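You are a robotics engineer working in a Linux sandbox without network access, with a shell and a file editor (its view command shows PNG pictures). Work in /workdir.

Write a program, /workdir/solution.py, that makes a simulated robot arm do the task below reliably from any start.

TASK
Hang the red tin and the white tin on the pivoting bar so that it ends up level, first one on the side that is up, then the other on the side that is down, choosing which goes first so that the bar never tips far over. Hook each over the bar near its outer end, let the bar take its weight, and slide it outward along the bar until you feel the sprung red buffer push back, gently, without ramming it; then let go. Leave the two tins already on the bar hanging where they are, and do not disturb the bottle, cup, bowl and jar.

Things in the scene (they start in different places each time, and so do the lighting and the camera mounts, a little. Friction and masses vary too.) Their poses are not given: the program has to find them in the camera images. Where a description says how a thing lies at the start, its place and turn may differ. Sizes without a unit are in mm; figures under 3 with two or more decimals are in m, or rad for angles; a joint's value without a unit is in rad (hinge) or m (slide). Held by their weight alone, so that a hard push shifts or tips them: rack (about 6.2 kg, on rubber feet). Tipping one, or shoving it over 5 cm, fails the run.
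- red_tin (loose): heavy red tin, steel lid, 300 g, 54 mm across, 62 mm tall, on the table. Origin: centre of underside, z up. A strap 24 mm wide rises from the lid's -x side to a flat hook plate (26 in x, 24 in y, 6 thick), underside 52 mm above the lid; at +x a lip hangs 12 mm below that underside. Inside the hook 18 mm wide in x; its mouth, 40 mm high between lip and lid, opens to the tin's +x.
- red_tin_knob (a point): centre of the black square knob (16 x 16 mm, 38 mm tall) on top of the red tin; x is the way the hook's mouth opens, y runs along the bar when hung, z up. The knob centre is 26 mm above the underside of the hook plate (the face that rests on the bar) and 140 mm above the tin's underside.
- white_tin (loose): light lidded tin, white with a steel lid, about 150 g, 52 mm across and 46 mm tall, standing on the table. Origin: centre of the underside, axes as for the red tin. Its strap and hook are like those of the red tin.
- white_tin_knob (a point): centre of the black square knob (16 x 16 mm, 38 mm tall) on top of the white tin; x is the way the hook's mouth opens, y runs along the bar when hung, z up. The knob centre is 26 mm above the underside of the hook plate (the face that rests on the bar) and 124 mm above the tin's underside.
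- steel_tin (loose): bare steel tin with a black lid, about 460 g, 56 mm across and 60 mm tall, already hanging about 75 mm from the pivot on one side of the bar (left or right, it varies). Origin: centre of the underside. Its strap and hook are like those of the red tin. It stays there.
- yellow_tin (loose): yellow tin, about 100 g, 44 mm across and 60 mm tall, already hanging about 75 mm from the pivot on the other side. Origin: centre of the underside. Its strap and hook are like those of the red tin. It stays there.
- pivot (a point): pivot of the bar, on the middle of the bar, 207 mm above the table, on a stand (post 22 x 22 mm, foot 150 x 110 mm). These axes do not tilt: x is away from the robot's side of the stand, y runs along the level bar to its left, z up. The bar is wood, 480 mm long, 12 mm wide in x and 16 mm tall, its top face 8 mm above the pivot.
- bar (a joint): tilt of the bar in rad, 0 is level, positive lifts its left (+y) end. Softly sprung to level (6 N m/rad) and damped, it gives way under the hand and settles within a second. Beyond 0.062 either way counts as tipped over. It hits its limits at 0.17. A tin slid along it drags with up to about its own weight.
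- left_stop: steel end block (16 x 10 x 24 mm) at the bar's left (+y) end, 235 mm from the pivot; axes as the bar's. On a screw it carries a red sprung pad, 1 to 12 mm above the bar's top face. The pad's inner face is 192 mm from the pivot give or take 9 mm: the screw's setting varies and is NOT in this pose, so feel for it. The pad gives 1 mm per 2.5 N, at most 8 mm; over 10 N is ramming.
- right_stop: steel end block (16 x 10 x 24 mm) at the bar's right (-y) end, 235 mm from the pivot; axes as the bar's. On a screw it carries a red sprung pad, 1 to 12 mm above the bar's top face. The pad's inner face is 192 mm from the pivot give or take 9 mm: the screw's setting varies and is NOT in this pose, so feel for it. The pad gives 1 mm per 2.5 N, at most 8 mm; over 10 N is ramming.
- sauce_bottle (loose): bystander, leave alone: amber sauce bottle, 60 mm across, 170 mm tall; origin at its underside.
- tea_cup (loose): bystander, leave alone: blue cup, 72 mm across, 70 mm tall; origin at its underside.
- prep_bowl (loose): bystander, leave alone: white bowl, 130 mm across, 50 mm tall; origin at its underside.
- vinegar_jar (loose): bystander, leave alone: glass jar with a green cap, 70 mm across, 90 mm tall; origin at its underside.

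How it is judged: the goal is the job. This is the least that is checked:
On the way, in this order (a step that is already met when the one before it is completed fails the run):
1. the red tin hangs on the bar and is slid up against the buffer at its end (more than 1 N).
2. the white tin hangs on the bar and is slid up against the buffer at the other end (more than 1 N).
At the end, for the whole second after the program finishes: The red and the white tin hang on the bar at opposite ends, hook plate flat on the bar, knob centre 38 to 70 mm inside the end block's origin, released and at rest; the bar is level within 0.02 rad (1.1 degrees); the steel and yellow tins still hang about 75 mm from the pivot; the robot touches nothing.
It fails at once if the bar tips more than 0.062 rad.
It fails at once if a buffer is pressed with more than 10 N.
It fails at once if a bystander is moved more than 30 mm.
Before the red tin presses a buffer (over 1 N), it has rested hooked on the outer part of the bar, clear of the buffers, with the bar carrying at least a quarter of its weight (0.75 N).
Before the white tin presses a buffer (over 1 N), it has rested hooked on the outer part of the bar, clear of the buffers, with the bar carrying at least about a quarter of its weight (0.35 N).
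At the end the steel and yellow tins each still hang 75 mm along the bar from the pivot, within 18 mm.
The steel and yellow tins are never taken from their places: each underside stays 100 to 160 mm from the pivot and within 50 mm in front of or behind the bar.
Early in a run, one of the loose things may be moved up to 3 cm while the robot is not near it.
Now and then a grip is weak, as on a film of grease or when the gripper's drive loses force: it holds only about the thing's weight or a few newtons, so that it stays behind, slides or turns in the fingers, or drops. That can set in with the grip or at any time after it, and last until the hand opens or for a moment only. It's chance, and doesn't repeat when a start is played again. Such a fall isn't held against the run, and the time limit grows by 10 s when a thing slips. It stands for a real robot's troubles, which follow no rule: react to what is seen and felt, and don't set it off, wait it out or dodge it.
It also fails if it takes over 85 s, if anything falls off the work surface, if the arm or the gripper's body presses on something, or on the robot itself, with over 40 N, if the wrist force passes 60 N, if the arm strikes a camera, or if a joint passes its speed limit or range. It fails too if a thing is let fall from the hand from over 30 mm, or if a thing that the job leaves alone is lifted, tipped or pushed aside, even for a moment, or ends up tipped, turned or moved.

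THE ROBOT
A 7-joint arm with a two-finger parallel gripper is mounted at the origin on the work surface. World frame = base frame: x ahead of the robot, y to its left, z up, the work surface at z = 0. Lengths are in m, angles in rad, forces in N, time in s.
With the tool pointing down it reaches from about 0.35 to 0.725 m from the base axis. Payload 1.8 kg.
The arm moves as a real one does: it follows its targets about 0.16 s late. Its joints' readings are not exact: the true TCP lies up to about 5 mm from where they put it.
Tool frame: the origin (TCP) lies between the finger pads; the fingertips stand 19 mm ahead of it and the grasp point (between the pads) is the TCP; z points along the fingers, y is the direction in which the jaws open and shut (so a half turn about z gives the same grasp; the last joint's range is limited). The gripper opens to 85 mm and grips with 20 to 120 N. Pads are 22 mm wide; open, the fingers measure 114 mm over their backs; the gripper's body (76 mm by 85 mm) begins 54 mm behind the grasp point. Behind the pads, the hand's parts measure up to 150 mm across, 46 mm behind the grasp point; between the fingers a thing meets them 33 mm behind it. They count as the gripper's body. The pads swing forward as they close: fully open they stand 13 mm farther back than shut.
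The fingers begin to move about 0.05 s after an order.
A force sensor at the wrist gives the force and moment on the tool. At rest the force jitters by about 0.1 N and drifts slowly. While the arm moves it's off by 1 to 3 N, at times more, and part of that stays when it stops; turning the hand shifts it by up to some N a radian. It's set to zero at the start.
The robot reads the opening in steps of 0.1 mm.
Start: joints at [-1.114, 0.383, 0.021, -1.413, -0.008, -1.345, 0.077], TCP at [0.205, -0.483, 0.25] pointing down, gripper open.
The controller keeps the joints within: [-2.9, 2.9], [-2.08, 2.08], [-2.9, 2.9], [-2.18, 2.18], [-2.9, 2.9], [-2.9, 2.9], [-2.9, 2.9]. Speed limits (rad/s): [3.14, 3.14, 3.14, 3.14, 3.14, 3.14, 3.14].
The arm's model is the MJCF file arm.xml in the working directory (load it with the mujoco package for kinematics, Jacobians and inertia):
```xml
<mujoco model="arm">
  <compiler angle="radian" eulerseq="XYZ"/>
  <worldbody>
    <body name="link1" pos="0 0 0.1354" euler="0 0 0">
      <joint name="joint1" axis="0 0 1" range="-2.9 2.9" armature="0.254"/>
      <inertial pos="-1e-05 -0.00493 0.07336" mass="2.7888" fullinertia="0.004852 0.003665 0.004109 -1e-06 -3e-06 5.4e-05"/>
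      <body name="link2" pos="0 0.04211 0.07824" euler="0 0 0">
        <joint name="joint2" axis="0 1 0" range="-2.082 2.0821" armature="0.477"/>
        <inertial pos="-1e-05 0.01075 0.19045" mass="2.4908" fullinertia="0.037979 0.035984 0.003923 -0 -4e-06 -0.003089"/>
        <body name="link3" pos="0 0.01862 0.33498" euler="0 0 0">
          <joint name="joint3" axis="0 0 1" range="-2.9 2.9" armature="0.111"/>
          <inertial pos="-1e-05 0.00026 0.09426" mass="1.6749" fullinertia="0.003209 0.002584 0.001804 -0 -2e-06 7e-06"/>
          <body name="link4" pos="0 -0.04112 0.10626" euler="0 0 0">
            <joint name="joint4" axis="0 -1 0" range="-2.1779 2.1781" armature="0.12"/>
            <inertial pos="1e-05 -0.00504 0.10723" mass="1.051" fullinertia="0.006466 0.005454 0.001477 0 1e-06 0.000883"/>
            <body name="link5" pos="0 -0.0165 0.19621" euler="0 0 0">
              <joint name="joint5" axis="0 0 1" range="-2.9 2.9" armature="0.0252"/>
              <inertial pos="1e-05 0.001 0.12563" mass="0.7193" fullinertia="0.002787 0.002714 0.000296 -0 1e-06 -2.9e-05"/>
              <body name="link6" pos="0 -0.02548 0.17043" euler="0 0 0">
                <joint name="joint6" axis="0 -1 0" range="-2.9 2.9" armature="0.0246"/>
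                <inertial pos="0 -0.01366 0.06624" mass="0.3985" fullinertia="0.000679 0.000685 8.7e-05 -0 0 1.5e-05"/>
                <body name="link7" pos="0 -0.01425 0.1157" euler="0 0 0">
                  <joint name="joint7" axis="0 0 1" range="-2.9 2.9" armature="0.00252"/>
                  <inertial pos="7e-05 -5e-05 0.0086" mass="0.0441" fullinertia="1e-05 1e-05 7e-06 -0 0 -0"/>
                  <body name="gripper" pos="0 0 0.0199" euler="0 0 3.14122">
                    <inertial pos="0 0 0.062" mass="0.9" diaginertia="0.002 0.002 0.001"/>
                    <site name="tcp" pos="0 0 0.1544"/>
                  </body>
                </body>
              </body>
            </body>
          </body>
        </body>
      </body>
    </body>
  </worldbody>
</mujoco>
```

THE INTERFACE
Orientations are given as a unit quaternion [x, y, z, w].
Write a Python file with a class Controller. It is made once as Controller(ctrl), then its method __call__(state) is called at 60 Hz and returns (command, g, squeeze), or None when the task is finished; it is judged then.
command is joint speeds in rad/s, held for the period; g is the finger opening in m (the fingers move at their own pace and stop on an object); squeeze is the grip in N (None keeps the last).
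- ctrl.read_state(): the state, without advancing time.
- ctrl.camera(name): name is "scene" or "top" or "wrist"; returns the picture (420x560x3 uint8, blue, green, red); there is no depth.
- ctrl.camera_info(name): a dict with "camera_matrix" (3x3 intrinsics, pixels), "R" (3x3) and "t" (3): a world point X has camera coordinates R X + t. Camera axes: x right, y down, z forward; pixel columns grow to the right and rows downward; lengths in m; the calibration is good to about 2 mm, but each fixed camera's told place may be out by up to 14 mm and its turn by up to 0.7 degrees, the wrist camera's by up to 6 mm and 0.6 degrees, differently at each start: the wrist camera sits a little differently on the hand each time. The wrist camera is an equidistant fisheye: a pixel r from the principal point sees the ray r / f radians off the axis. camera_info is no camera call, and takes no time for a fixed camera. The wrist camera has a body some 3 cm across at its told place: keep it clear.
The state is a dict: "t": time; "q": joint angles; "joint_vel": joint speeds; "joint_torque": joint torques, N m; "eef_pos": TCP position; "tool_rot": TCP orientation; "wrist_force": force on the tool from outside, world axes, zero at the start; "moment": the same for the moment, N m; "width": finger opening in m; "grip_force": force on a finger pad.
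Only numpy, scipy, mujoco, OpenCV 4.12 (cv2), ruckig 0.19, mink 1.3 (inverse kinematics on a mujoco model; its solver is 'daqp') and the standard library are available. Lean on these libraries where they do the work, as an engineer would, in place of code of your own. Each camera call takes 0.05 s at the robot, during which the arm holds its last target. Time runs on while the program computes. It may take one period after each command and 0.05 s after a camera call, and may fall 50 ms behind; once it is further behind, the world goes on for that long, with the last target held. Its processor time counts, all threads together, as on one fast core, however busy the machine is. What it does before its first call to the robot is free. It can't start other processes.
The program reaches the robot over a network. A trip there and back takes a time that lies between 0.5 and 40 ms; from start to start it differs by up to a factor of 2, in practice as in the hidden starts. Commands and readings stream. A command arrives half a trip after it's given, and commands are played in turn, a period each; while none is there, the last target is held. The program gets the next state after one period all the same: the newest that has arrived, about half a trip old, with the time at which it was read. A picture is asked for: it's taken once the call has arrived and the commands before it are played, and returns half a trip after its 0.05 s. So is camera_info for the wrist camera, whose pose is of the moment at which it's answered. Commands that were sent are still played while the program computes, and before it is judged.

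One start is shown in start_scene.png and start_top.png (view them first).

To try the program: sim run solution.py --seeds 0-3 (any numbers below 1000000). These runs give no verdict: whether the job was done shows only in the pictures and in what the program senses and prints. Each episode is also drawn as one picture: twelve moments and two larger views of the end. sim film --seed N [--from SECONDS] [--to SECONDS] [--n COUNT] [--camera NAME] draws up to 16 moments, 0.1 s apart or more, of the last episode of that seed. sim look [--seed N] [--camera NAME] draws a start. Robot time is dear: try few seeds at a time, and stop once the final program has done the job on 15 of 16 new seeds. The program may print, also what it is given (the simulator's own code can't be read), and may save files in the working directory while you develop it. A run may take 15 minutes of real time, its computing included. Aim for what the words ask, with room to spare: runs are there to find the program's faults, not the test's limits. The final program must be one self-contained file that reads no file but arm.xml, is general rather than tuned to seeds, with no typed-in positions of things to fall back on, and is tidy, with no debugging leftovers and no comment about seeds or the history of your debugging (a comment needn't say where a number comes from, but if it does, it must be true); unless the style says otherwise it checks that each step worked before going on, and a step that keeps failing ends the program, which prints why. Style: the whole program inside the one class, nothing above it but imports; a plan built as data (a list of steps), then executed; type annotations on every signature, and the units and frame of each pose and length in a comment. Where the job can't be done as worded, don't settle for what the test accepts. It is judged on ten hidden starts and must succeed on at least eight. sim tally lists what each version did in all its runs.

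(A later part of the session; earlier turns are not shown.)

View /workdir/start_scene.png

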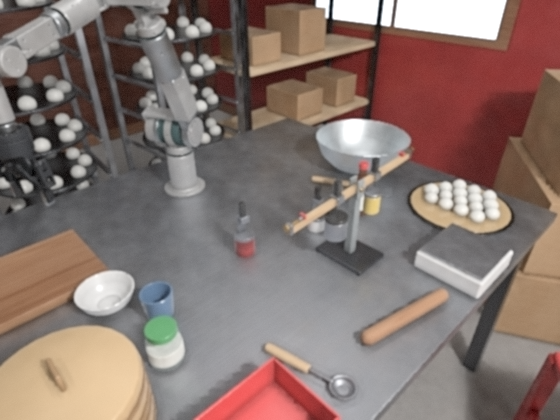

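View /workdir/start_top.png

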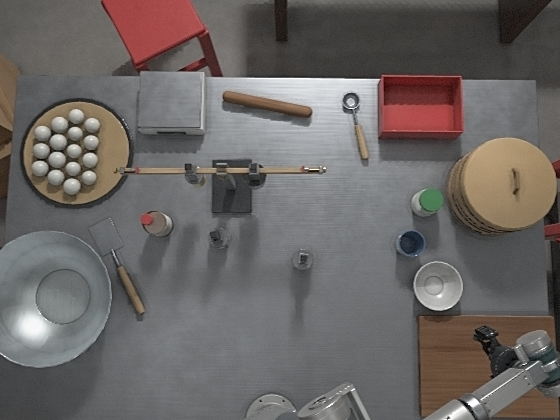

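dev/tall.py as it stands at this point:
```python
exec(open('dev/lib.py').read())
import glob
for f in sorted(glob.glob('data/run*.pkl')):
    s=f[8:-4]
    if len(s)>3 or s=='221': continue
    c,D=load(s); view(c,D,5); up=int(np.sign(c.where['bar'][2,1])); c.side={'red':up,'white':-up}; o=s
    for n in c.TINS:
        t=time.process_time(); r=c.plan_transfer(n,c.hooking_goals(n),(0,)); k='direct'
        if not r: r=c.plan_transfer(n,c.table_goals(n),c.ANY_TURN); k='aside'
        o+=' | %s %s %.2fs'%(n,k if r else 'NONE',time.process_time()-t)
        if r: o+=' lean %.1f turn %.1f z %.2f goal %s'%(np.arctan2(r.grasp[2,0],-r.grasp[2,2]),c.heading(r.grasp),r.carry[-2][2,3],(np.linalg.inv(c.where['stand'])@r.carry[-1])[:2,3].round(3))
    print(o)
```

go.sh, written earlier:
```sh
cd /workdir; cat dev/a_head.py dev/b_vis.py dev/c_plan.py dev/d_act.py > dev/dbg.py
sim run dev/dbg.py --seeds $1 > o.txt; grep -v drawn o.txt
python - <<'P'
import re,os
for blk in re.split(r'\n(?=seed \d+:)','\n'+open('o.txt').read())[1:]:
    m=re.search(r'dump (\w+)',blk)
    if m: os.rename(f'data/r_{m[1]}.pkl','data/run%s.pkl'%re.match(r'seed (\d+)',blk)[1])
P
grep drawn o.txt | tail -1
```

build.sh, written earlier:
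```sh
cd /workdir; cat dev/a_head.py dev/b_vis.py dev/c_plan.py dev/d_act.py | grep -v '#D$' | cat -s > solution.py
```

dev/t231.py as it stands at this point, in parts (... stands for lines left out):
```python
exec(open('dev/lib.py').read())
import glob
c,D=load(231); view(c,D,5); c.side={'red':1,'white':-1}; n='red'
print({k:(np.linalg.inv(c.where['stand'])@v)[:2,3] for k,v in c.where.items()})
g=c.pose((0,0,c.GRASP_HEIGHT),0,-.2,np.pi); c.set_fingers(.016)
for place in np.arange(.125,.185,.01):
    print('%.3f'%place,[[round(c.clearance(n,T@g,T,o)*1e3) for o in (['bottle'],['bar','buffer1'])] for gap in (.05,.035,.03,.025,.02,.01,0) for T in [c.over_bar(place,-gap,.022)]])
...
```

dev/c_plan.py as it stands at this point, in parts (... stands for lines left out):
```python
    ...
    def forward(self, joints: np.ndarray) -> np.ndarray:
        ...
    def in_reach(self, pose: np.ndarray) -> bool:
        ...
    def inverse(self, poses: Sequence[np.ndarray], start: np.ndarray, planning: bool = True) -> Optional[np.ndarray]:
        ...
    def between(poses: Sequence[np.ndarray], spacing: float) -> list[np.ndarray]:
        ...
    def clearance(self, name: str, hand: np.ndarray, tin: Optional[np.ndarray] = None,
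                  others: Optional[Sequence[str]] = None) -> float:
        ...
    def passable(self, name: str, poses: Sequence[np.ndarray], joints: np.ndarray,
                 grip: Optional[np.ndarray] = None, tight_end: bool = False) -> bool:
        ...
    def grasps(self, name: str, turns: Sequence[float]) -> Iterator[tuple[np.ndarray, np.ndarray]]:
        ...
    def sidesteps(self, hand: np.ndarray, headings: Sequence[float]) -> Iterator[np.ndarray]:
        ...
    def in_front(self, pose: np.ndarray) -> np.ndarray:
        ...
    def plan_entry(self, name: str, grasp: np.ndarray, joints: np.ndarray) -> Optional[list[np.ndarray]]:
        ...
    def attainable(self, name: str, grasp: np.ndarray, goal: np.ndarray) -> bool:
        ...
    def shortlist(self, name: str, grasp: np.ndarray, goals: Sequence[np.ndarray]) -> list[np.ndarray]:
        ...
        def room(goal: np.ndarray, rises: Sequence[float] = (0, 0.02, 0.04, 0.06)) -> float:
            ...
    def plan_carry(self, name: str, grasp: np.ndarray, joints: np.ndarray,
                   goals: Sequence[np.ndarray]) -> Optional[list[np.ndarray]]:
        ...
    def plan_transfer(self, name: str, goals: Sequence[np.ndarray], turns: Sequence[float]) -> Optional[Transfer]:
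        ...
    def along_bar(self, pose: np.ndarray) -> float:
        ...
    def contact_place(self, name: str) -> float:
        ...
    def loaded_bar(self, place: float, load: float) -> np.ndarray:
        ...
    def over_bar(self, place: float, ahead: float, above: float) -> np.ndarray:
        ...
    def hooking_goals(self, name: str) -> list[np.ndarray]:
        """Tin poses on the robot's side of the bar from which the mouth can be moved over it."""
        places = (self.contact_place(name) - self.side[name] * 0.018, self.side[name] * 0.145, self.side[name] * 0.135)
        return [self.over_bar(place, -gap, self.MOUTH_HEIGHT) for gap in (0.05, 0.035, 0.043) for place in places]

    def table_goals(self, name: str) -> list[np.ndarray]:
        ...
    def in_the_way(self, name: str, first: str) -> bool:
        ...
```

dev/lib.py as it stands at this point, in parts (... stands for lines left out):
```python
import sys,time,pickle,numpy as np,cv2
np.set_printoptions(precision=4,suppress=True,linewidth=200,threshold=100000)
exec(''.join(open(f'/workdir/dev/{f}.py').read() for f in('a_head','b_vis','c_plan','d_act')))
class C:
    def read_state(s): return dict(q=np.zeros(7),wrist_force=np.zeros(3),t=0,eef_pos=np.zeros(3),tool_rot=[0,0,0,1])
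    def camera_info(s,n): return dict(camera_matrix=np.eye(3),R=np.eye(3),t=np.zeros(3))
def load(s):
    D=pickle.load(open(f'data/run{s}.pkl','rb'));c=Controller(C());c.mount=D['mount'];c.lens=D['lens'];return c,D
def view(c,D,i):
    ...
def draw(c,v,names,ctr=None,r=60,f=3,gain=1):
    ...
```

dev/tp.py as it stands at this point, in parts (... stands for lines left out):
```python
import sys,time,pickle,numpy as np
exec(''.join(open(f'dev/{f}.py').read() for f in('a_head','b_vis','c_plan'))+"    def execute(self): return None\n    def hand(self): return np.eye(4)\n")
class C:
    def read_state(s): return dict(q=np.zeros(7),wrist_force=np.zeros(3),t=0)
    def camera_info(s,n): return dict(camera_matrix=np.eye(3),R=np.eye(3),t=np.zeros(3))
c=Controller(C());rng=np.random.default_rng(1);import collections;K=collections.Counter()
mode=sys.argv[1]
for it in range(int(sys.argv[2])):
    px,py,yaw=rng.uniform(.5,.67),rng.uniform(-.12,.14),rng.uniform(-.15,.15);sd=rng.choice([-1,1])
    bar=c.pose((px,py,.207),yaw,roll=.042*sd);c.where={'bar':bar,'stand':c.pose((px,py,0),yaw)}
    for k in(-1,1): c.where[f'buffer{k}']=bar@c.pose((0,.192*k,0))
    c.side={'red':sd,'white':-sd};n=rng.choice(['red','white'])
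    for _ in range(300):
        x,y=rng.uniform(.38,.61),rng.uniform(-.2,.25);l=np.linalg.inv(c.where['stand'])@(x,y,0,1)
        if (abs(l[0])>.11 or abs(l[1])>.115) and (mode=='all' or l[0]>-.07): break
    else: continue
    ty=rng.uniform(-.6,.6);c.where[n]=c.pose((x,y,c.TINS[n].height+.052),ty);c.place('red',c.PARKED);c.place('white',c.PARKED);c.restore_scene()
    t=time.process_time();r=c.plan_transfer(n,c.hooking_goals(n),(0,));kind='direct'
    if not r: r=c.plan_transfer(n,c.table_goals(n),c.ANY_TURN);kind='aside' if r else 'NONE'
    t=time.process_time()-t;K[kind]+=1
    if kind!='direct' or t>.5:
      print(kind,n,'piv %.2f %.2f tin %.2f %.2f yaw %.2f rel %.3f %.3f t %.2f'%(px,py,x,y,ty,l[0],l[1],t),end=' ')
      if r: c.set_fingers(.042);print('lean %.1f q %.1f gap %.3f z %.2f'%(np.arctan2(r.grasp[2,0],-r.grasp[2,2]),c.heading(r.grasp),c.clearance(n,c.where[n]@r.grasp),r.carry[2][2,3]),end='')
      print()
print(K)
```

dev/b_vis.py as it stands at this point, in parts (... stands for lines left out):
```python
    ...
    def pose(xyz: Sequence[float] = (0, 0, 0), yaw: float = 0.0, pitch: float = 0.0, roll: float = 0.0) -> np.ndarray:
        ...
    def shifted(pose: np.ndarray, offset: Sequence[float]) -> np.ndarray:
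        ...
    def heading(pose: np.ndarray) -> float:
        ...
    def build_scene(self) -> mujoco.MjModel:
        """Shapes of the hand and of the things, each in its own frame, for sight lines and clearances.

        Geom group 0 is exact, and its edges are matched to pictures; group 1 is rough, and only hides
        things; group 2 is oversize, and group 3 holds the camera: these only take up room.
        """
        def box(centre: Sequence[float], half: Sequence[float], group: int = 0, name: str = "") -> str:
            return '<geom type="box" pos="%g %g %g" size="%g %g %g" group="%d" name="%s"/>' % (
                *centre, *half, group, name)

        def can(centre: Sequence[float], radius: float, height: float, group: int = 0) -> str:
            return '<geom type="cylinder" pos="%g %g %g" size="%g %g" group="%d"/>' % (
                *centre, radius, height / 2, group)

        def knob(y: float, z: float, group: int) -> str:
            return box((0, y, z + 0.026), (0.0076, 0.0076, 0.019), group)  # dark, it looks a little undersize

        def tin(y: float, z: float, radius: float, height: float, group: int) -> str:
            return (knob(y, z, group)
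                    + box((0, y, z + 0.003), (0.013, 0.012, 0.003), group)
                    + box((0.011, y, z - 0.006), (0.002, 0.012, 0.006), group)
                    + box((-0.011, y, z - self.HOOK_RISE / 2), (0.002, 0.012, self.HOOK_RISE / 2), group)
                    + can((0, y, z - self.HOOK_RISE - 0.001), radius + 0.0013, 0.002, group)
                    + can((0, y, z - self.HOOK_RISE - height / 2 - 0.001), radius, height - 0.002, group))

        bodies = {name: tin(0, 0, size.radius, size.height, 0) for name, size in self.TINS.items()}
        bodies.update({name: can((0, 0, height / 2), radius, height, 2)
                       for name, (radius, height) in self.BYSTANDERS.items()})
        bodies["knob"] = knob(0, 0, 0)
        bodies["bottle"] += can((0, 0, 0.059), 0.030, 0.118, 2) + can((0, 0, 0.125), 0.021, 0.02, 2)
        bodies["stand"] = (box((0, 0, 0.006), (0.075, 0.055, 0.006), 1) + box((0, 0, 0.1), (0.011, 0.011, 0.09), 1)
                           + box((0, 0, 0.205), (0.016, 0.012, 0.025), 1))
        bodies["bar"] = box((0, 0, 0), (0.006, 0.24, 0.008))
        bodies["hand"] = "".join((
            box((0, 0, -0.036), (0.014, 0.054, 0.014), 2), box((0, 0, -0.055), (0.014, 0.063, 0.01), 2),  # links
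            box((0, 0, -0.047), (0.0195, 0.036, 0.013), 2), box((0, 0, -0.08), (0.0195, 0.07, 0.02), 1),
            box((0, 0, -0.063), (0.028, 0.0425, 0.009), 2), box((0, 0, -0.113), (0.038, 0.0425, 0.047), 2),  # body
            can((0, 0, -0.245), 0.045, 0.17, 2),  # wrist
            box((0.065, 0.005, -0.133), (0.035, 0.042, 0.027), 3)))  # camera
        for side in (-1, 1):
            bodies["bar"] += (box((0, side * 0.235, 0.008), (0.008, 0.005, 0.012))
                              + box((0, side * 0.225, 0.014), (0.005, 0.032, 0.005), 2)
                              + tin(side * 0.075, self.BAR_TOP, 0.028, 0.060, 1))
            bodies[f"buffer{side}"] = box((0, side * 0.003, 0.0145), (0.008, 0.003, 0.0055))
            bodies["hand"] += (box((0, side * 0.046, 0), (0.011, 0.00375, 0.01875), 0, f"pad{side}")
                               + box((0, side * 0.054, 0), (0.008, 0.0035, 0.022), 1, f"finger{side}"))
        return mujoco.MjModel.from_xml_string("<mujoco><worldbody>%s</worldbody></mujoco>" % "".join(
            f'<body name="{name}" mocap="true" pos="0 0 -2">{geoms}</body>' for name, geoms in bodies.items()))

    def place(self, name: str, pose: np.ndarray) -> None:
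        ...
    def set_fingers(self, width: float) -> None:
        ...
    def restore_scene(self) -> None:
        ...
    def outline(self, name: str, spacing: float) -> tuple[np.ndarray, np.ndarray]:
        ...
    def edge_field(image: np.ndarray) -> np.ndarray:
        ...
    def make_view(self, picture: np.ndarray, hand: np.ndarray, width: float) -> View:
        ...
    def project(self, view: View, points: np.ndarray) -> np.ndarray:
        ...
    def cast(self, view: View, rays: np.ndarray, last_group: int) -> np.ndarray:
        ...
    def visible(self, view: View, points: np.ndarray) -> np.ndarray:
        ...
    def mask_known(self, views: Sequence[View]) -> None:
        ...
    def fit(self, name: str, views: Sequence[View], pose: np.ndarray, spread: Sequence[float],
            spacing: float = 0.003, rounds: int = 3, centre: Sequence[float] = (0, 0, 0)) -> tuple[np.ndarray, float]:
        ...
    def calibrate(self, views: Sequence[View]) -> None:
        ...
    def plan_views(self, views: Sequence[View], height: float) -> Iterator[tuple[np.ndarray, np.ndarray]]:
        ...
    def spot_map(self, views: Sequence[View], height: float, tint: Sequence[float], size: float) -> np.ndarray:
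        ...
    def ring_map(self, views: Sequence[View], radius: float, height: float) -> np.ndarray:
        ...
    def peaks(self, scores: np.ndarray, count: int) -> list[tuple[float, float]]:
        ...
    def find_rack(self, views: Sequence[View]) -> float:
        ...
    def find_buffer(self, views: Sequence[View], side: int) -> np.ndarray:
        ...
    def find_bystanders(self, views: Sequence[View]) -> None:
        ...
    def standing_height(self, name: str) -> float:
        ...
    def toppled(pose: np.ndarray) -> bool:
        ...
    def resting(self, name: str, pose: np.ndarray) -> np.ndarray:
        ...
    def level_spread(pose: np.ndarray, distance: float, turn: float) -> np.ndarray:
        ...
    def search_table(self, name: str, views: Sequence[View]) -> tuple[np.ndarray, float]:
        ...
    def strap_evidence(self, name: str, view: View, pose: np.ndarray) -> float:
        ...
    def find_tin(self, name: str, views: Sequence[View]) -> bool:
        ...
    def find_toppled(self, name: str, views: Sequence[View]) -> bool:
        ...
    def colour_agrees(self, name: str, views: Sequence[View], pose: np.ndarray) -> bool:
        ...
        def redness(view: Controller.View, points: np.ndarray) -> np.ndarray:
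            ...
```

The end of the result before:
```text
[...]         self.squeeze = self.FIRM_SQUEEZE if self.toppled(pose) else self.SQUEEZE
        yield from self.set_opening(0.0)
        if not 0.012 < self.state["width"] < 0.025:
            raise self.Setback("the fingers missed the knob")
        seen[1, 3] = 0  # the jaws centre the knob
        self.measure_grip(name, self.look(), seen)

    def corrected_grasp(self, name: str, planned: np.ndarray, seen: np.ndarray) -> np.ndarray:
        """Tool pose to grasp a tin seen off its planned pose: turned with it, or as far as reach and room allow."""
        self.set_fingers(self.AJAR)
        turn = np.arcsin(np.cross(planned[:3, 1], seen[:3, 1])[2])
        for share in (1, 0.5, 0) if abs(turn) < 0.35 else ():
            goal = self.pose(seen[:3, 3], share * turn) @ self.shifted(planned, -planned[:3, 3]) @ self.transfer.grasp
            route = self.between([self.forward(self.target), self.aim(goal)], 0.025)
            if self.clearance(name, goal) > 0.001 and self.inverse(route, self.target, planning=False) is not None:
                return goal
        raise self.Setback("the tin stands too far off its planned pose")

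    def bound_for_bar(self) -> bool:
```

```bash
cd /workdir; cat > dev/t231.py <<'P'
exec(open('dev/lib.py').read())
c,D=load(231); view(c,D,5); c.side={'red':1,'white':-1}; n='red'
g,q=next(c.grasps(n,(0,))); c.set_fingers(.016)
for G in c.hooking_goals(n):
    print((np.linalg.inv(c.where['stand'])@G)[:2,3],c.attainable(n,g,G),[[round(c.clearance(n,T@g,T,o)*1e3) for o in (['bottle'],['bar','buffer1'])] for r in (0,.02,.04,.06) for T in [c.shifted(G,(0,0,r))]])
print([G[:2,3] for G in c.shortlist(n,g,c.hooking_goals(n))])
P
python dev/t231.py
```

```text
[-0.05    0.1677] True [[-2, 15], [3, 15], [3, 15], [15, 15]]
[-0.05    0.1437] True [[-6, 15], [-1, 15], [-1, 15], [15, 15]]
[-0.05    0.1337] True [[-4, 15], [1, 15], [1, 15], [15, 15]]
[-0.035   0.1677] True [[11, 14], [15, 1], [15, 2], [15, 2]]
[-0.035   0.1437] True [[9, 14], [14, 1], [14, 2], [15, 2]]
[-0.035   0.1337] True [[9, 11], [15, 1], [15, 2], [15, 2]]
[-0.043   0.1677] True [[4, 15], [9, 9], [9, 10], [15, 10]]
[-0.043   0.1437] True [[1, 15], [6, 9], [6, 10], [15, 10]]
[-0.043   0.1337] True [[2, 15], [7, 9], [7, 10], [15, 10]]
[]
```

```bash
cd /workdir; python - <<'P'
exec(open('dev/ed.py').read())
edit('dev/c_plan.py',[('''        return [self.over_bar(place, -gap, self.MOUTH_HEIGHT) for gap in (0.05, 0.035, 0.043) for place in places]
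''','''        offsets = ((-0.05, self.MOUTH_HEIGHT), (-0.035, self.MOUTH_HEIGHT), (-0.043, self.MOUTH_HEIGHT + 0.008))
        return [self.over_bar(place, ahead, above) for ahead, above in offsets for place in places]
''')])
P
python dev/tall.py | grep -E "^(231|30|41) "; cat > dev/tp2.py <<'P'
import sys,time,numpy as np,collections
exec(''.join(open(f'dev/{f}.py').read() for f in('a_head','b_vis','c_plan'))+"    def execute(self): return None\n    def hand(self): return np.eye(4)\n")
class C:
    def read_state(s): return dict(q=np.zeros(7),wrist_force=np.zeros(3),t=0)
    def camera_info(s,n): return dict(camera_matrix=np.eye(3),R=np.eye(3),t=np.zeros(3))
c=Controller(C());rng=np.random.default_rng(2);K=collections.Counter()
for it in range(600):
    px,py,yaw=rng.uniform(.5,.67),rng.uniform(-.11,.145),rng.uniform(-.13,.13);sd=rng.choice([-1,1])
    bar=c.pose((px,py,.207),yaw,roll=.042*sd);c.where={'bar':bar,'stand':c.pose((px,py,0),yaw)}
    for k in(-1,1): c.where[f'buffer{k}']=bar@c.pose((0,rng.uniform(.183,.201)*k,0))
    c.where['bottle']=c.pose((rng.uniform(.43,.545),rng.uniform(.285,.385),0)); c.where['cup']=c.pose((rng.uniform(.46,.6),rng.uniform(-.4,-.29),0))
    c.where['jar']=c.pose((rng.uniform(.6,.7),rng.uniform(-.42,-.35),0)); c.where['bowl']=c.pose((rng.uniform(.33,.43),rng.uniform(-.42,-.33),0))
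    c.side={'red':sd,'white':-sd}
    for n in c.TINS:
        c.place('red',c.PARKED);c.place('white',c.PARKED);c.where[n]=c.pose((rng.uniform(.38,px-.11),rng.uniform(-.15,.15),c.TINS[n].height+.052),rng.uniform(-.6,.6));c.restore_scene()
        t=time.process_time();r=c.plan_transfer(n,c.hooking_goals(n),(0,));t=time.process_time()-t; K[bool(r)]+=1
        if not r or t>.6: print(bool(r),n,c.side[n],'piv %.2f %.2f'%(px,py),'tin',c.where[n][:2,3].round(2),'bottle',(np.linalg.inv(c.where['stand'])@c.where['bottle'])[:2,3].round(3),'cup',(np.linalg.inv(c.where['stand'])@c.where['cup'])[:2,3].round(3),'%.1fs'%t)
        del c.where[n]
print(K)
P
python dev/tp2.py
```

```text
231 | red aside 0.10s lean 0.2 turn -0.0 z 0.24 goal [-0.144 -0.195] | white direct 0.02s lean 0.2 turn -0.0 z 0.24 goal [-0.05  -0.163]
30 | red aside 0.09s lean -0.4 turn -0.4 z 0.36 goal [-0.125 -0.134] | white direct 0.02s lean 0.2 turn -0.0 z 0.24 goal [-0.05   0.157]
41 | red aside 0.11s lean 0.2 turn -0.0 z 0.24 goal [-0.156 -0.067] | white aside 0.07s lean 0.3 turn 0.4 z 0.24 goal [-0.12  -0.221]
False red 1 piv 0.51 0.14 tin [0.39 0.14] bottle [-0.029  0.192] cup [ 0.05 -0.45] 0.1s
False white 1 piv 0.50 0.12 tin [ 0.38 -0.12] bottle [0.005 0.228] cup [ 0.047 -0.42 ] 0.1s
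False white 1 piv 0.52 0.10 tin [0.4 0.1] bottle [0.026 0.238] cup [ 0.034 -0.49 ] 0.0s
False white 1 piv 0.57 0.14 tin [0.43 0.09] bottle [-0.073  0.139] cup [-0.068 -0.442] 0.1s
False white 1 piv 0.62 0.11 tin [0.4  0.14] bottle [-0.055  0.19 ] cup [-0.145 -0.441] 0.1s
False red 1 piv 0.51 0.12 tin [ 0.39 -0.06] bottle [0.022 0.176] cup [-0.032 -0.459] 0.1s
False white 1 piv 0.53 0.08 tin [0.41 0.  ] bottle [-0.004  0.216] cup [-0.004 -0.448] 0.1s
False red 1 piv 0.54 0.11 tin [ 0.43 -0.09] bottle [-0.017  0.24 ] cup [ 0.079 -0.409] 0.1s
False white 1 piv 0.55 0.12 tin [0.42 0.05] bottle [-0.04  0.17] cup [-0.    -0.437] 0.0s
False red 1 piv 0.53 0.14 tin [ 0.42 -0.12] bottle [-0.011  0.152] cup [-0.079 -0.506] 0.1s
False red 1 piv 0.59 0.14 tin [0.46 0.08] bottle [-0.056  0.196] cup [-0.108 -0.442] 0.1s
False white 1 piv 0.53 0.12 tin [0.4  0.04] bottle [-0.01  0.24] cup [-0.095 -0.45 ] 0.1s
False white 1 piv 0.55 0.09 tin [ 0.4  -0.05] bottle [-0.017  0.22 ] cup [-0.034 -0.468] 0.1s
False white 1 piv 0.50 0.13 tin [ 0.39 -0.1 ] bottle [-0.049  0.17 ] cup [-0.056 -0.502] 0.1s
False white 1 piv 0.50 0.13 tin [ 0.38 -0.07] bottle [-0.014  0.176] cup [-0.035 -0.43 ] 0.1s
False red 1 piv 0.51 0.14 tin [ 0.38 -0.09] bottle [-0.027  0.226] cup [ 0.054 -0.505] 0.1s
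False white 1 piv 0.57 0.13 tin [ 0.39 -0.14] bottle [-0.037  0.189] cup [-0.052 -0.48 ] 0.1s
False red 1 piv 0.50 0.14 tin [0.39 0.09] bottle [0.034 0.15 ] cup [-0.038 -0.51 ] 0.1s
False white 1 piv 0.53 0.14 tin [0.39 0.12] bottle [0.006 0.223] cup [-0.037 -0.529] 0.1s
False red 1 piv 0.53 0.12 tin [ 0.41 -0.02] bottle [0.003 0.182] cup [ 0.009 -0.446] 0.1s
False white 1 piv 0.53 0.12 tin [0.4  0.04] bottle [0.032 0.193] cup [-0.066 -0.425] 0.1s
False white 1 piv 0.55 0.08 tin [ 0.42 -0.13] bottle [-0.029  0.234] cup [ 0.03 -0.42] 0.1s
False red 1 piv 0.56 0.12 tin [0.43 0.04] bottle [-0.021  0.221] cup [ 0.022 -0.457] 0.1s
False white 1 piv 0.52 0.12 tin [0.4  0.14] bottle [-0.065  0.173] cup [ 0.089 -0.417] 0.1s
False white 1 piv 0.52 0.13 tin [0.39 0.09] bottle [-0.016  0.221] cup [-0.014 -0.463] 0.1s
False white 1 piv 0.53 0.11 tin [0.38 0.  ] bottle [0.002 0.228] cup [ 0.012 -0.426] 0.0s
False white 1 piv 0.55 0.13 tin [0.43 0.13] bottle [-0.013  0.176] cup [-0.01  -0.428] 0.1s
False red 1 piv 0.50 0.13 tin [0.38 0.08] bottle [-0.042  0.197] cup [ 0.046 -0.503] 0.1s
False white 1 piv 0.50 0.10 tin [ 0.38 -0.05] bottle [-0.033  0.223] cup [ 0.059 -0.492] 0.0s
False white 1 piv 0.51 0.14 tin [ 0.38 -0.11] bottle [-0.036  0.203] cup [ 0.061 -0.45 ] 0.0s
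False red 1 piv 0.57 0.13 tin [ 0.41 -0.13] bottle [-0.035  0.193] cup [-0.161 -0.513] 0.1s
False red 1 piv 0.59 0.12 tin [ 0.44 -0.1 ] bottle [-0.069  0.171] cup [-0.128 -0.405] 0.1s
Counter({True: 1168, False: 32})
```

```bash
cd /workdir; cat >> dev/t231.py <<'P'
G=c.shortlist(n,g,c.hooking_goals(n))
orig=c.passable
def p(name,poses,joints,grip=None,tight_end=False):
    r=orig(name,poses,joints,grip,tight_end)
    if tight_end:
        S=c.between(poses,.012); gaps=[c.clearance(name,x,x@grip) for x in S]; k=int(np.argmin(gaps)); print(r,len(poses),poses[-2][2,3].round(2),all(map(c.in_reach,S)),'min %.4f at'%gaps[k],k,len(S),(S[k]@grip)[:3,3])
    return r
c.passable=p; c.plan_carry(n,g,q,c.hooking_goals(n))
P
python dev/t231.py | sed -n 7,20p
```

```text
[-0.043   0.1673] True [[4, 11], [9, 9], [11, 10], [15, 10]]
[-0.043   0.1434] True [[1, 11], [6, 9], [8, 10], [15, 10]]
[-0.043   0.1334] True [[3, 11], [8, 9], [9, 10], [15, 10]]
[]
```

```bash
cd /workdir; sed -i 's/can((0, 0, 0.125), 0.021, 0.02, 2)/can((0, 0, 0.123), 0.024, 0.01, 2)/' dev/b_vis.py; python dev/t231.py | sed -n 7,20p; bash dev/go.sh 231,232 | grep -vE " (buffer|eased|bar d|votes|found|rel|mount|other|look|knob) ?" | cut -c1-230; sim tally | tail -1
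```

```text
[-0.043   0.1673] True [[9, 11], [9, 9], [11, 10], [15, 10]]
[-0.043   0.1434] True [[6, 11], [6, 9], [8, 10], [15, 10]]
[-0.043   0.1334] True [[7, 11], [8, 9], [9, 10], [15, 10]]
[array([0.5488, 0.3102])]
False 6 0.29 True min 0.0000 at 38 43 [0.5399 0.2759 0.2496]
False 8 0.29 True min -0.0334 at 39 47 [0.5084 0.2873 0.2499]
False 6 0.34 True min 0.0087 at 49 52 [0.5488 0.3102 0.2704]
False 8 0.34 True min 0.0087 at 53 56 [0.5488 0.3102 0.2704]
True 8 0.4 True min 0.0087 at 63 66 [0.5488 0.3102 0.2726]
seed 231: ran (52.16 s, 1.01 s of it while the program computed)
  peaks (forces smoothed over 0.04 s; joint_speed as a share of its limit): {'wrist_N': 4.59, 'joint_speed': 0.49}
  printed:
    8.0 plan red lean 0.2 turn -0.0 [[0.46, -0.032, 0.31], [0.46, -0.032, 0.192], [0.46, -0.032, 0.133], [0.46, -0.032, 0.359], [0.46, -0.032, 0.359], [0.512, 0.311, 0.36], [0.549, 0.31, 0.36], [0.549, 0.31, 0.251]]
    13.2 at grasp d[-0.3 0.2 0.2]mm r[0.000 0.001 -0.006] [ 1.941  -1.784   1.3658]
    13.5 closed 0.0152 41.4254 [ 1.7194 -1.5642  2.9858]
    13.6 seated d[-1.0 1.7 0.0]mm r[-0.000 -0.002 0.016] 0.3742
    14.6 lifted [-0.291  -0.9449 -4.3886]
    14.7 grip d[-0.2 0.2 -5.2]mm r[0.000 0.002 0.000] 0.333 0.36 40.7132 0.0152
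    18.7 grip d[-0.6 -1.3 -5.8]mm r[-0.000 -0.009 0.000] 0.4372 0.4912 40.6739 0.0152
    20.0 grip d[-0.4 -0.8 -5.7]mm r[0.000 -0.017 0.000] 0.3317 0.3946 40.6809 0.0152
    21.0 engaged [0.2237 0.4283 0.3338] d[0.4 -0.7 5.1]mm r[0.001 -0.001 0.000]
    22.4 loaded [-0.0586 -0.1218  2.5786] 2.5
    26.2 pressed 3.5502 drag 0.2824 past 0.0028 [-1.1451 -3.9213  2.7616]
    29.0 plan white lean 0.2 turn -0.0 [[0.423, 0.198, 0.31], [0.423, 0.198, 0.176], [0.423, 0.198, 0.117], [0.423, 0.198, 0.239], [0.533, -0.017, 0.244], [0.533, -0.017, 0.244]]
    34.5 at grasp d[-0.0 -0.3 0.2]mm r[-0.001 0.001 -0.001] [ 4.7357 -2.2817  0.319 ]
    34.7 closed 0.0152 41.2339 [ 4.8771 -2.3532  1.6543]
    34.8 seated d[-0.7 -0.4 -0.0]mm r[0.000 -0.002 -0.015] 0.3289
    35.7 lifted [-0.5052  0.1464 -1.8464]
    35.8 grip d[-0.5 0.0 -4.1]mm r[0.000 -0.007 0.000] 0.3789 0.4056 40.8279 0.0152
    38.6 grip d[1.0 0.2 3.0]mm r[-0.000 -0.001 0.000] 0.4097 0.4154 40.847 0.0152
    40.0 grip d[0.2 0.4 -1.9]mm r[0.000 -0.004 0.000] 0.4364 0.4476 40.8417 0.0152
    40.8 engaged [0.3718 0.2992 0.2016] d[0.2 0.6 5.3]mm r[-0.000 -0.001 0.001]
    41.9 loaded [0.3089 0.2833 1.5946] 1.4
    45.7 pressed 3.409 drag 0.3075 past 0.0028 [-0.0395  3.7674  0.9702]
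    dump 5395eb
seed 232: ran (73.65 s, 1.73 s of it while the program computed)
  peaks (forces smoothed over 0.04 s; joint_speed as a share of its limit): {'wrist_N': 6.75, 'joint_speed': 0.56}
  printed:
    7.9 aside red [ 0.39   -0.15    0.1349]
    7.9 plan red lean 0.8 turn 1.1781 [[0.482, -0.171, 0.31], [0.482, -0.171, 0.172], [0.483, -0.152, 0.135], [0.483, -0.152, 0.241], [0.39, -0.15, 0.24], [0.39, -0.15, 0.135]]
    12.3 s, take red: the tin stands too far off its planned pose.
    19.2 aside red [ 0.39   -0.15    0.1349]
    19.2 plan red lean 0.7 turn 1.1781 [[0.483, -0.171, 0.31], [0.483, -0.171, 0.172], [0.484, -0.153, 0.135], [0.484, -0.153, 0.24], [0.39, -0.15, 0.24], [0.39, -0.15, 0.135]]
    23.7 at grasp d[-1.6 1.9 -1.0]mm r[0.062 -0.000 -0.075] [ 0.067  -3.1887 -1.2628]
    24.0 closed 0.0174 39.0031 [-0.1116 -2.9907 -1.3829]
    24.1 seated d[0.6 0.4 -0.0]mm r[-0.000 -0.002 -0.051] 0.2246
    25.1 lifted [-0.2667 -0.1338 -3.4587]
    30.8 stands [ 0.3937 -0.1462  0.1149] -0.1631 0.2638
    30.8 plan red lean 0.2 turn -0.0 [[0.394, -0.146, 0.31], [0.394, -0.146, 0.194], [0.394, -0.146, 0.135], [0.394, -0.146, 0.239], [0.49, -0.184, 0.245], [0.49, -0.184, 0.245]]
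    36.2 at grasp d[-0.3 -0.7 0.3]mm r[0.000 0.001 -0.002] [-0.5965 -1.7811 -0.2982]
    36.5 closed 0.0152 41.1949 [-0.7626 -1.5636  1.7888]
    36.5 seated d[0.4 0.5 0.0]mm r[0.000 0.005 -0.041] 0.3874
    37.5 lifted [ 0.0835  0.1597 -2.9925]
    37.6 grip d[-1.0 -0.3 -8.5]mm r[0.000 0.007 -0.000] 0.3475 0.382 40.622 0.0152
    39.7 grip d[0.2 -0.5 -5.6]mm r[-0.000 -0.022 0.000] 0.4216 0.4913 40.5963 0.0152
    40.9 grip d[0.8 -0.7 -3.0]mm r[0.000 -0.028 -0.000] 0.3221 0.4189 40.603 0.0152
    42.0 engaged [-0.1916 -0.4814  0.3896] d[0.1 -0.8 5.4]mm r[-0.001 -0.001 -0.002]
    43.5 loaded [0.0698 0.0259 1.8621] 2.5
    43.9 loaded [ 0.057  -0.1605  2.4845] 2.5
    47.6 pressed 3.989 drag 0.3448 past 0.0018 [-0.7554  4.4999  2.389 ]
    50.2 plan white lean 0.2 turn -0.0 [[0.41, 0.132, 0.31], [0.41, 0.132, 0.178], [0.411, 0.132, 0.119], [0.411, 0.132, 0.239], [0.507, 0.131, 0.243], [0.507, 0.131, 0.243]]
    54.9 at grasp d[-0.2 0.0 0.2]mm r[0.000 0.001 -0.000] [-0.2206 -2.1704 -0.0735]
    55.2 closed 0.0152 41.1785 [-0.0442 -2.2636  1.0654]
    55.2 seated d[0.0 -0.6 0.0]mm r[0.000 0.002 -0.033] 0.3109
    56.0 lifted [ 0.1123 -0.1801 -1.7623]
    56.1 grip d[-1.5 0.5 -1.8]mm r[-0.000 0.022 -0.000] 0.3755 0.4241 40.7845 0.0152
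    58.4 grip d[-1.0 -0.0 -1.1]mm r[0.000 -0.013 0.000] 0.5543 0.5555 40.7938 0.0152
    59.6 grip d[-0.4 0.0 0.3]mm r[-0.000 -0.014 0.000] 0.4067 0.4135 40.7886 0.0152
    60.5 engaged [-0.3205 -0.6648  0.2546] d[0.2 -0.0 5.4]mm r[0.000 -0.001 0.001]
    61.6 loaded [-0.0738 -0.3473  2.1444] 1.4
    62.1 loaded [ 0.1453 -0.2425  2.4754] 1.4
    62.6 loaded [-0.3412 -0.473   1.216 ] 1.4
    66.6 pressed 3.6411 drag 0.8011 past 0.0021 [-1.1171 -4.4145  0.7285]
    dump 9174b0
2 run
seed 232 drawn, picture: /workdir/pics/film_97_232.png
version 30, dev/dbg.py: 2 runs, on seeds 231-232; peak wrist force 7 N, highest fall 0 mm, largest shift of a thing to be left alone 0 mm
```

```bash
cd /workdir; bash dev/build.sh; awk 'length>120{print FNR": "$0}' solution.py; md5sum solution.py; sim run solution.py --seeds 240-247 > f1.txt; grep -v drawn f1.txt | sed 's/(forces.*limit)//'
```

```text
89d700cd8e2d2e22c8dab3f2d673ea1e  solution.py
seed 240: ran (78.4 s, 3.54 s of it while the program computed)
  peaks : {'wrist_N': 11.68, 'joint_speed': 0.57}
  printed:
    42.8 s, hook white: the hand met something.
    46.6 s, the white tin was not put back: the hand met something.
    51.4 s, recover white: the white tin was not found.
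    59.5 s, survey table: the white tin was not found.
    68.1 s, survey table: the white tin was not found.
    76.6 s, survey table: the white tin was not found.
    Giving up: too many setbacks.
seed 241: ran (77.52 s, 1.36 s of it while the program computed)
  peaks : {'wrist_N': 6.48, 'joint_speed': 0.49}
  printed:
    15.2 s, make_room red: the grip is weak.
    Both tins hang at their buffers; the bar's tilt reads +0.012 rad, give or take 0.01.
seed 242: ran (51.91 s, 1.3 s of it while the program computed)
  peaks : {'wrist_N': 5.39, 'joint_speed': 0.49}
  printed:
    Both tins hang at their buffers; the bar's tilt reads -0.004 rad, give or take 0.01.
seed 243: ran (64.48 s, 1.53 s of it while the program computed)
  peaks : {'wrist_N': 12.33, 'joint_speed': 0.49}
  printed:
    Both tins hang at their buffers; the bar's tilt reads +0.009 rad, give or take 0.01.
seed 244: ran (71.27 s, 2.19 s of it while the program computed)
  peaks : {'wrist_N': 6.72, 'joint_speed': 0.57}
  printed:
    Both tins hang at their buffers; the bar's tilt reads -0.008 rad, give or take 0.01.
seed 245: ran (49.96 s, 1.71 s of it while the program computed)
  peaks : {'wrist_N': 7.52, 'joint_speed': 0.49}
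  printed:
    Both tins hang at their buffers; the bar's tilt reads +0.011 rad, give or take 0.01.
seed 246: ran (54.43 s, 1.7 s of it while the program computed)
  peaks : {'wrist_N': 5.41, 'joint_speed': 0.49}
  printed:
    Both tins hang at their buffers; the bar's tilt reads -0.006 rad, give or take 0.01.
seed 247: ran (50.17 s, 1.37 s of it while the program computed)
  peaks : {'wrist_N': 5.32, 'joint_speed': 0.49}
  printed:
    Both tins hang at their buffers; the bar's tilt reads -0.008 rad, give or take 0.01.
8 run
```

```bash
cd /workdir; sim tally | tail -1; sim film --seed 240 --from 33 --to 48 --n 16 --camera wrist; grep "240 drawn" f1.txt; cp $(grep "240 drawn" f1.txt | awk '{print $NF}') m0.png; cp $(ls -t pics/part_*_240.png | head -1) m1.png
```

View /workdir/m0.png

View /workdir/m1.png

```text
version 31, solution.py as it stands: 8 runs, on seeds 240-247; peak wrist force 12 N, highest fall 104 mm, largest shift of a thing to be left alone 0 mm
picture: /workdir/pics/part_6_240.png
seed 240 drawn, picture: /workdir/pics/film_105_240.png
```

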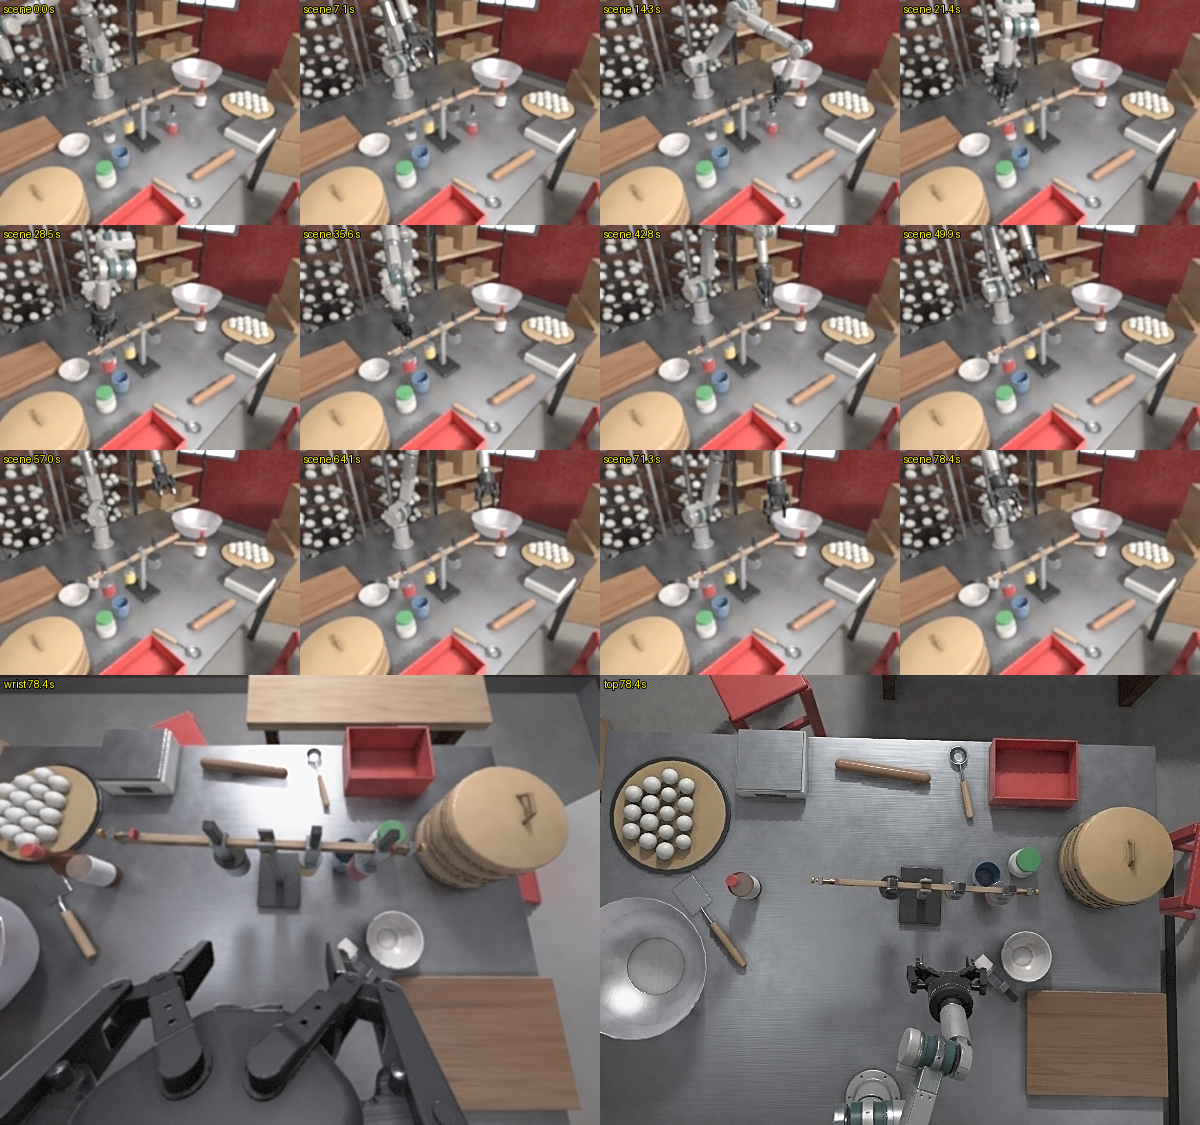

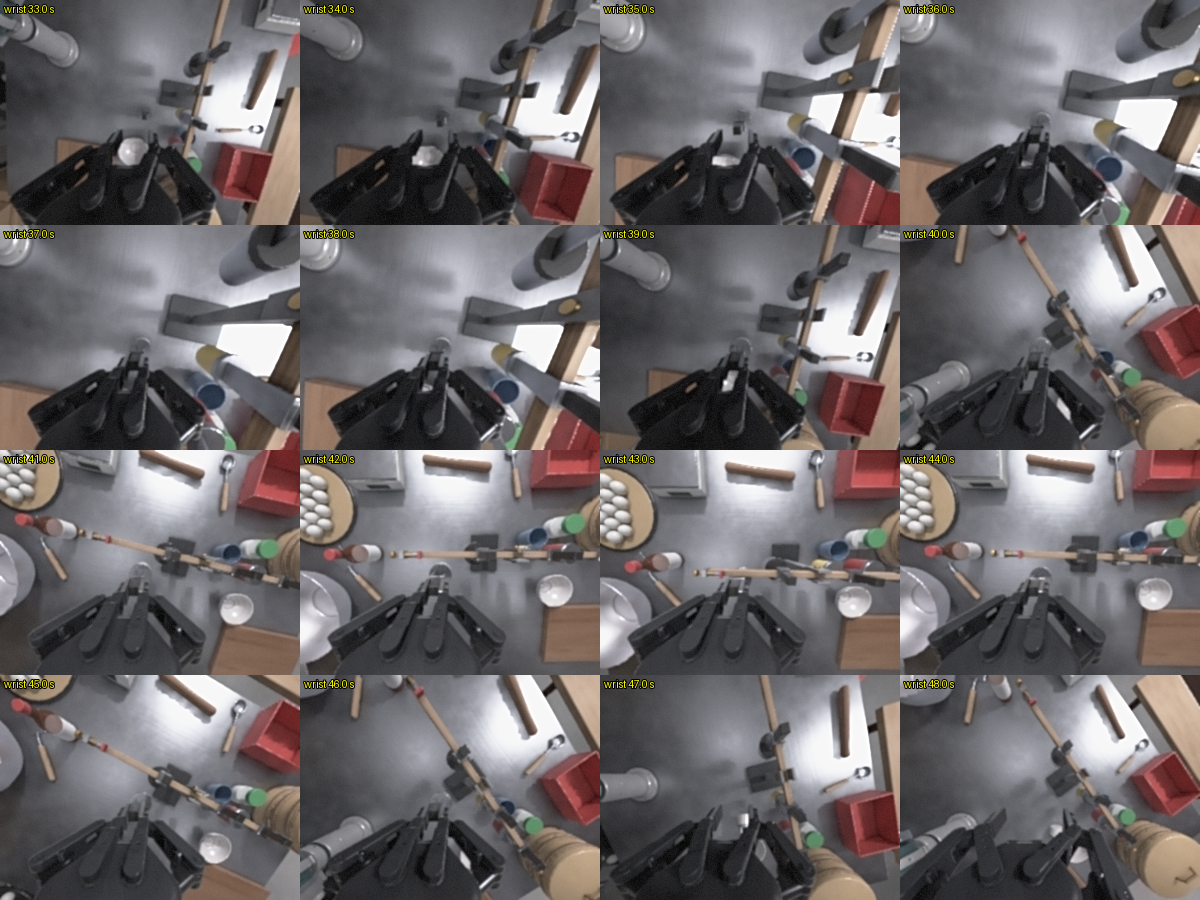

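```bash
cd /workdir; sed -i 's/^    TRIES = 4 /    TRIES = 1 /' dev/a_head.py; bash dev/go.sh 240 | cut -c1-260; sed -i 's/^    TRIES = 1 /    TRIES = 4 /' dev/a_head.py; python - <<'P'
exec(open('dev/lib.py').read())
c,D=load(240); R=D['rec']; print([(i,round(r[3],1)) for i,r in enumerate(R)])
T=R[5][4]['white']; ims=[]
for i in range(5):
    v=view(c,D,i); ims.append(draw(c,v,[],c.project(v,T[:3,3][None]-(0,0,.03))[0],40,4,1.8))
k=[i for i,r in enumerate(R) if r[5]=='white'][0]
for i in range(k-3,k+2):
    v=view(c,D,i); P=T if i<k else v.hand@R[i][6]; ims.append(draw(c,v,[],c.project(v,P[:3,3][None]-(0,0,.02))[0],40,4,1.8))
cv2.imwrite('m.png',np.vstack([np.hstack(ims[:5]),np.hstack(ims[5:])]))
P
```

View /workdir/m.png

```text
seed 240: ran (61.82 s, 1.31 s of it while the program computed)
  peaks (forces smoothed over 0.04 s; joint_speed as a share of its limit): {'wrist_N': 15.65, 'joint_speed': 0.49}
  printed:
    7.9 mount [ 4.1743 -1.0315 -0.9499] bar [ 0.522  -0.1084  0.2069] -0.0194 -0.0407 0.4356 [-0.198, 0.196]
    7.9 red found [0.5685 0.047  0.1112] 0.1455 0.3427 5
    7.9 votes [97. 57.  2. 65.] 0.1455
    7.9 rel [0.0435 0.1562]
    7.9 white found [ 0.3941 -0.2083  0.0968] 0.1615 0.2763 3
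    7.9 votes [21. 25.  6.  2.] 1.7323
    7.9 rel [-0.1259 -0.1024]
    7.9 plan red lean -0.3 turn 0.0 [[0.569, 0.047, 0.31], [0.569, 0.047, 0.193], [0.586, 0.065, 0.134], [0.598, 0.066, 0.36], [0.456, 0.069, 0.36], [0.438, -0.273, 0.36], [0.469, -0.274, 0.36], [0.469, -0.274, 0.244]]
    10.8 look d[0.5 -0.4 0.0]mm r[0.000 0.000 -0.013] 0.2915 0.1139
    12.0 look d[-0.9 0.2 0.0]mm r[0.000 0.000 0.012] 0.3165 0.1139
    12.0 knob d[0.3 -0.1 0.0]mm r[0.000 0.000 -0.003] 0.3726
    13.8 at grasp d[0.0 -0.9 -0.4]mm r[-0.003 0.002 -0.001] [ 5.2556 -7.9555  5.2337]
    14.1 closed 0.0152 40.7529 [ 5.3433 -7.9761  6.8454]
    14.1 seated d[0.5 -0.7 -0.0]mm r[0.000 -0.005 -0.005] 0.3719
    14.1 other 0.7961
    15.1 lifted [-0.349   0.0654 -7.0599]
    15.1 grip d[-0.0 0.1 -0.3]mm r[-0.000 -0.004 -0.000] 0.3688 0.3687 39.558 0.0152
    19.9 grip d[-0.5 0.4 -2.3]mm r[-0.000 -0.010 0.000] 0.3465 0.3442 39.5505 0.0152
    19.9 bar d[1.0 0.0 0.0]mm r[0.000 0.000 -0.003] 0.483
    19.9 buffer -0.2
    21.5 grip d[0.1 0.0 0.1]mm r[-0.000 0.005 0.000] 0.4166 0.4115 39.5458 0.0152
    21.5 bar d[-0.1 -0.0 -0.0]mm r[0.000 0.000 0.000] 0.5141
    22.4 engaged [ 0.023   0.0896 -0.0951] d[0.5 0.8 5.0]mm r[-0.000 -0.001 0.001]
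    23.9 loaded [0.0589 0.4775 2.259 ] 2.5
    27.6 pressed 3.1726 drag 0.6918 past 0.002 [-0.4633  3.9628  2.0968]
    28.7 eased 1.1614 0.0009
    30.2 on bar d[-0.8 -1.3 0.1]mm r[-0.000 -0.015 -0.016] 0.4085
    30.2 plan white lean 0.2 turn -0.0 [[0.394, -0.209, 0.31], [0.394, -0.209, 0.177], [0.394, -0.208, 0.118], [0.394, -0.208, 0.239], [0.476, 0.057, 0.244], [0.476, 0.057, 0.244]]
    32.4 look d[-4.1 -4.0 0.0]mm r[0.000 0.000 -0.004] 0.2366 0.0979
    33.8 look d[2.3 0.5 0.0]mm r[0.000 0.000 0.049] 0.2583 0.0979
    33.8 knob d[3.3 -0.7 0.0]mm r[0.000 0.000 -0.018] 0.3078
    35.6 at grasp d[-0.2 -0.2 0.0]mm r[-0.000 -0.001 -0.001] [15.4518 -2.1373 -0.7734]
    35.9 closed 0.0152 41.0049 [15.1784 -2.4418  1.5576]
    35.9 seated d[-1.9 0.9 -0.0]mm r[0.000 -0.007 0.049] 0.3166
    35.9 other 1.0931
    35.9 s, take white: the hook's mouth opens another way than was seen from afar.
    38.1 plan white lean 0.2 turn -0.0 [[0.398, -0.207, 0.31], [0.398, -0.207, 0.177], [0.398, -0.207, 0.118], [0.398, -0.207, 0.239], [0.476, 0.057, 0.244], [0.476, 0.057, 0.244]]
    40.1 look d[0.8 -0.7 0.0]mm r[0.000 0.000 -0.066] 0.3213 0.0979
    41.4 look d[-1.0 0.8 0.0]mm r[0.000 0.000 -0.001] 0.3126 0.0979
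    41.4 knob d[1.0 -0.1 0.0]mm r[0.000 0.000 0.030] 0.2783
    43.2 at grasp d[0.3 -0.5 0.2]mm r[-0.001 0.001 -0.004] [ 6.1983 -7.5196  0.0787]
    43.5 closed 0.0152 41.2868 [ 6.1363 -7.4282  2.0759]
    43.5 seated d[-1.1 -0.6 -0.0]mm r[-0.000 -0.004 0.020] 0.3842
    43.5 other 0.8298
    44.4 lifted [-0.2353 -0.4703 -1.9453]
    44.5 grip d[0.1 -0.0 0.0]mm r[-0.000 -0.003 -0.000] 0.4017 0.405 40.7224 0.0152
    47.2 grip d[0.2 -0.1 0.9]mm r[0.000 -0.003 0.000] 0.5383 0.5353 40.7243 0.0152
    47.2 bar d[-0.3 0.0 0.0]mm r[-0.000 0.000 -0.001] 0.6054
    47.2 buffer 0.197
    48.4 grip d[0.1 0.1 -0.6]mm r[0.000 -0.003 -0.000] 0.4473 0.4402 40.7198 0.0152
    48.4 bar d[-0.5 0.0 0.0]mm r[-0.000 0.000 -0.002] 0.489
    49.4 engaged [ 0.3522 -0.147  -0.048 ] d[-0.1 1.4 5.3]mm r[-0.000 -0.001 0.001]
    50.5 loaded [-0.0805  0.2143  1.4968] 1.4
    54.6 pressed 4.0504 drag 0.6157 past 0.0032 [-0.7864 -4.702   0.9944]
    56.0 eased 1.5449 0.0019
    57.3 on bar d[-0.3 0.6 -0.1]mm r[-0.000 -0.008 -0.024] 0.3748
    Both tins hang at their buffers; the bar's tilt reads +0.005 rad, give or take 0.01.
    dump e8b395
1 run
seed 240 drawn, picture: /workdir/pics/film_106_240.png
[(0, 2.0), (1, 3.4), (2, 5.2), (3, 6.4), (4, 7.9), (5, 10.8), (6, 12.0), (7, 14.1), (8, 15.1), (9, 19.9), (10, 21.5), (11, 30.2), (12, 32.4), (13, 33.8), (14, 35.9), (15, 40.1), (16, 41.4), (17, 43.5), (18, 44.5), (19, 47.2), (20, 48.4), (21, 57.3), (22, 59.0), (23, 60.4)]
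```

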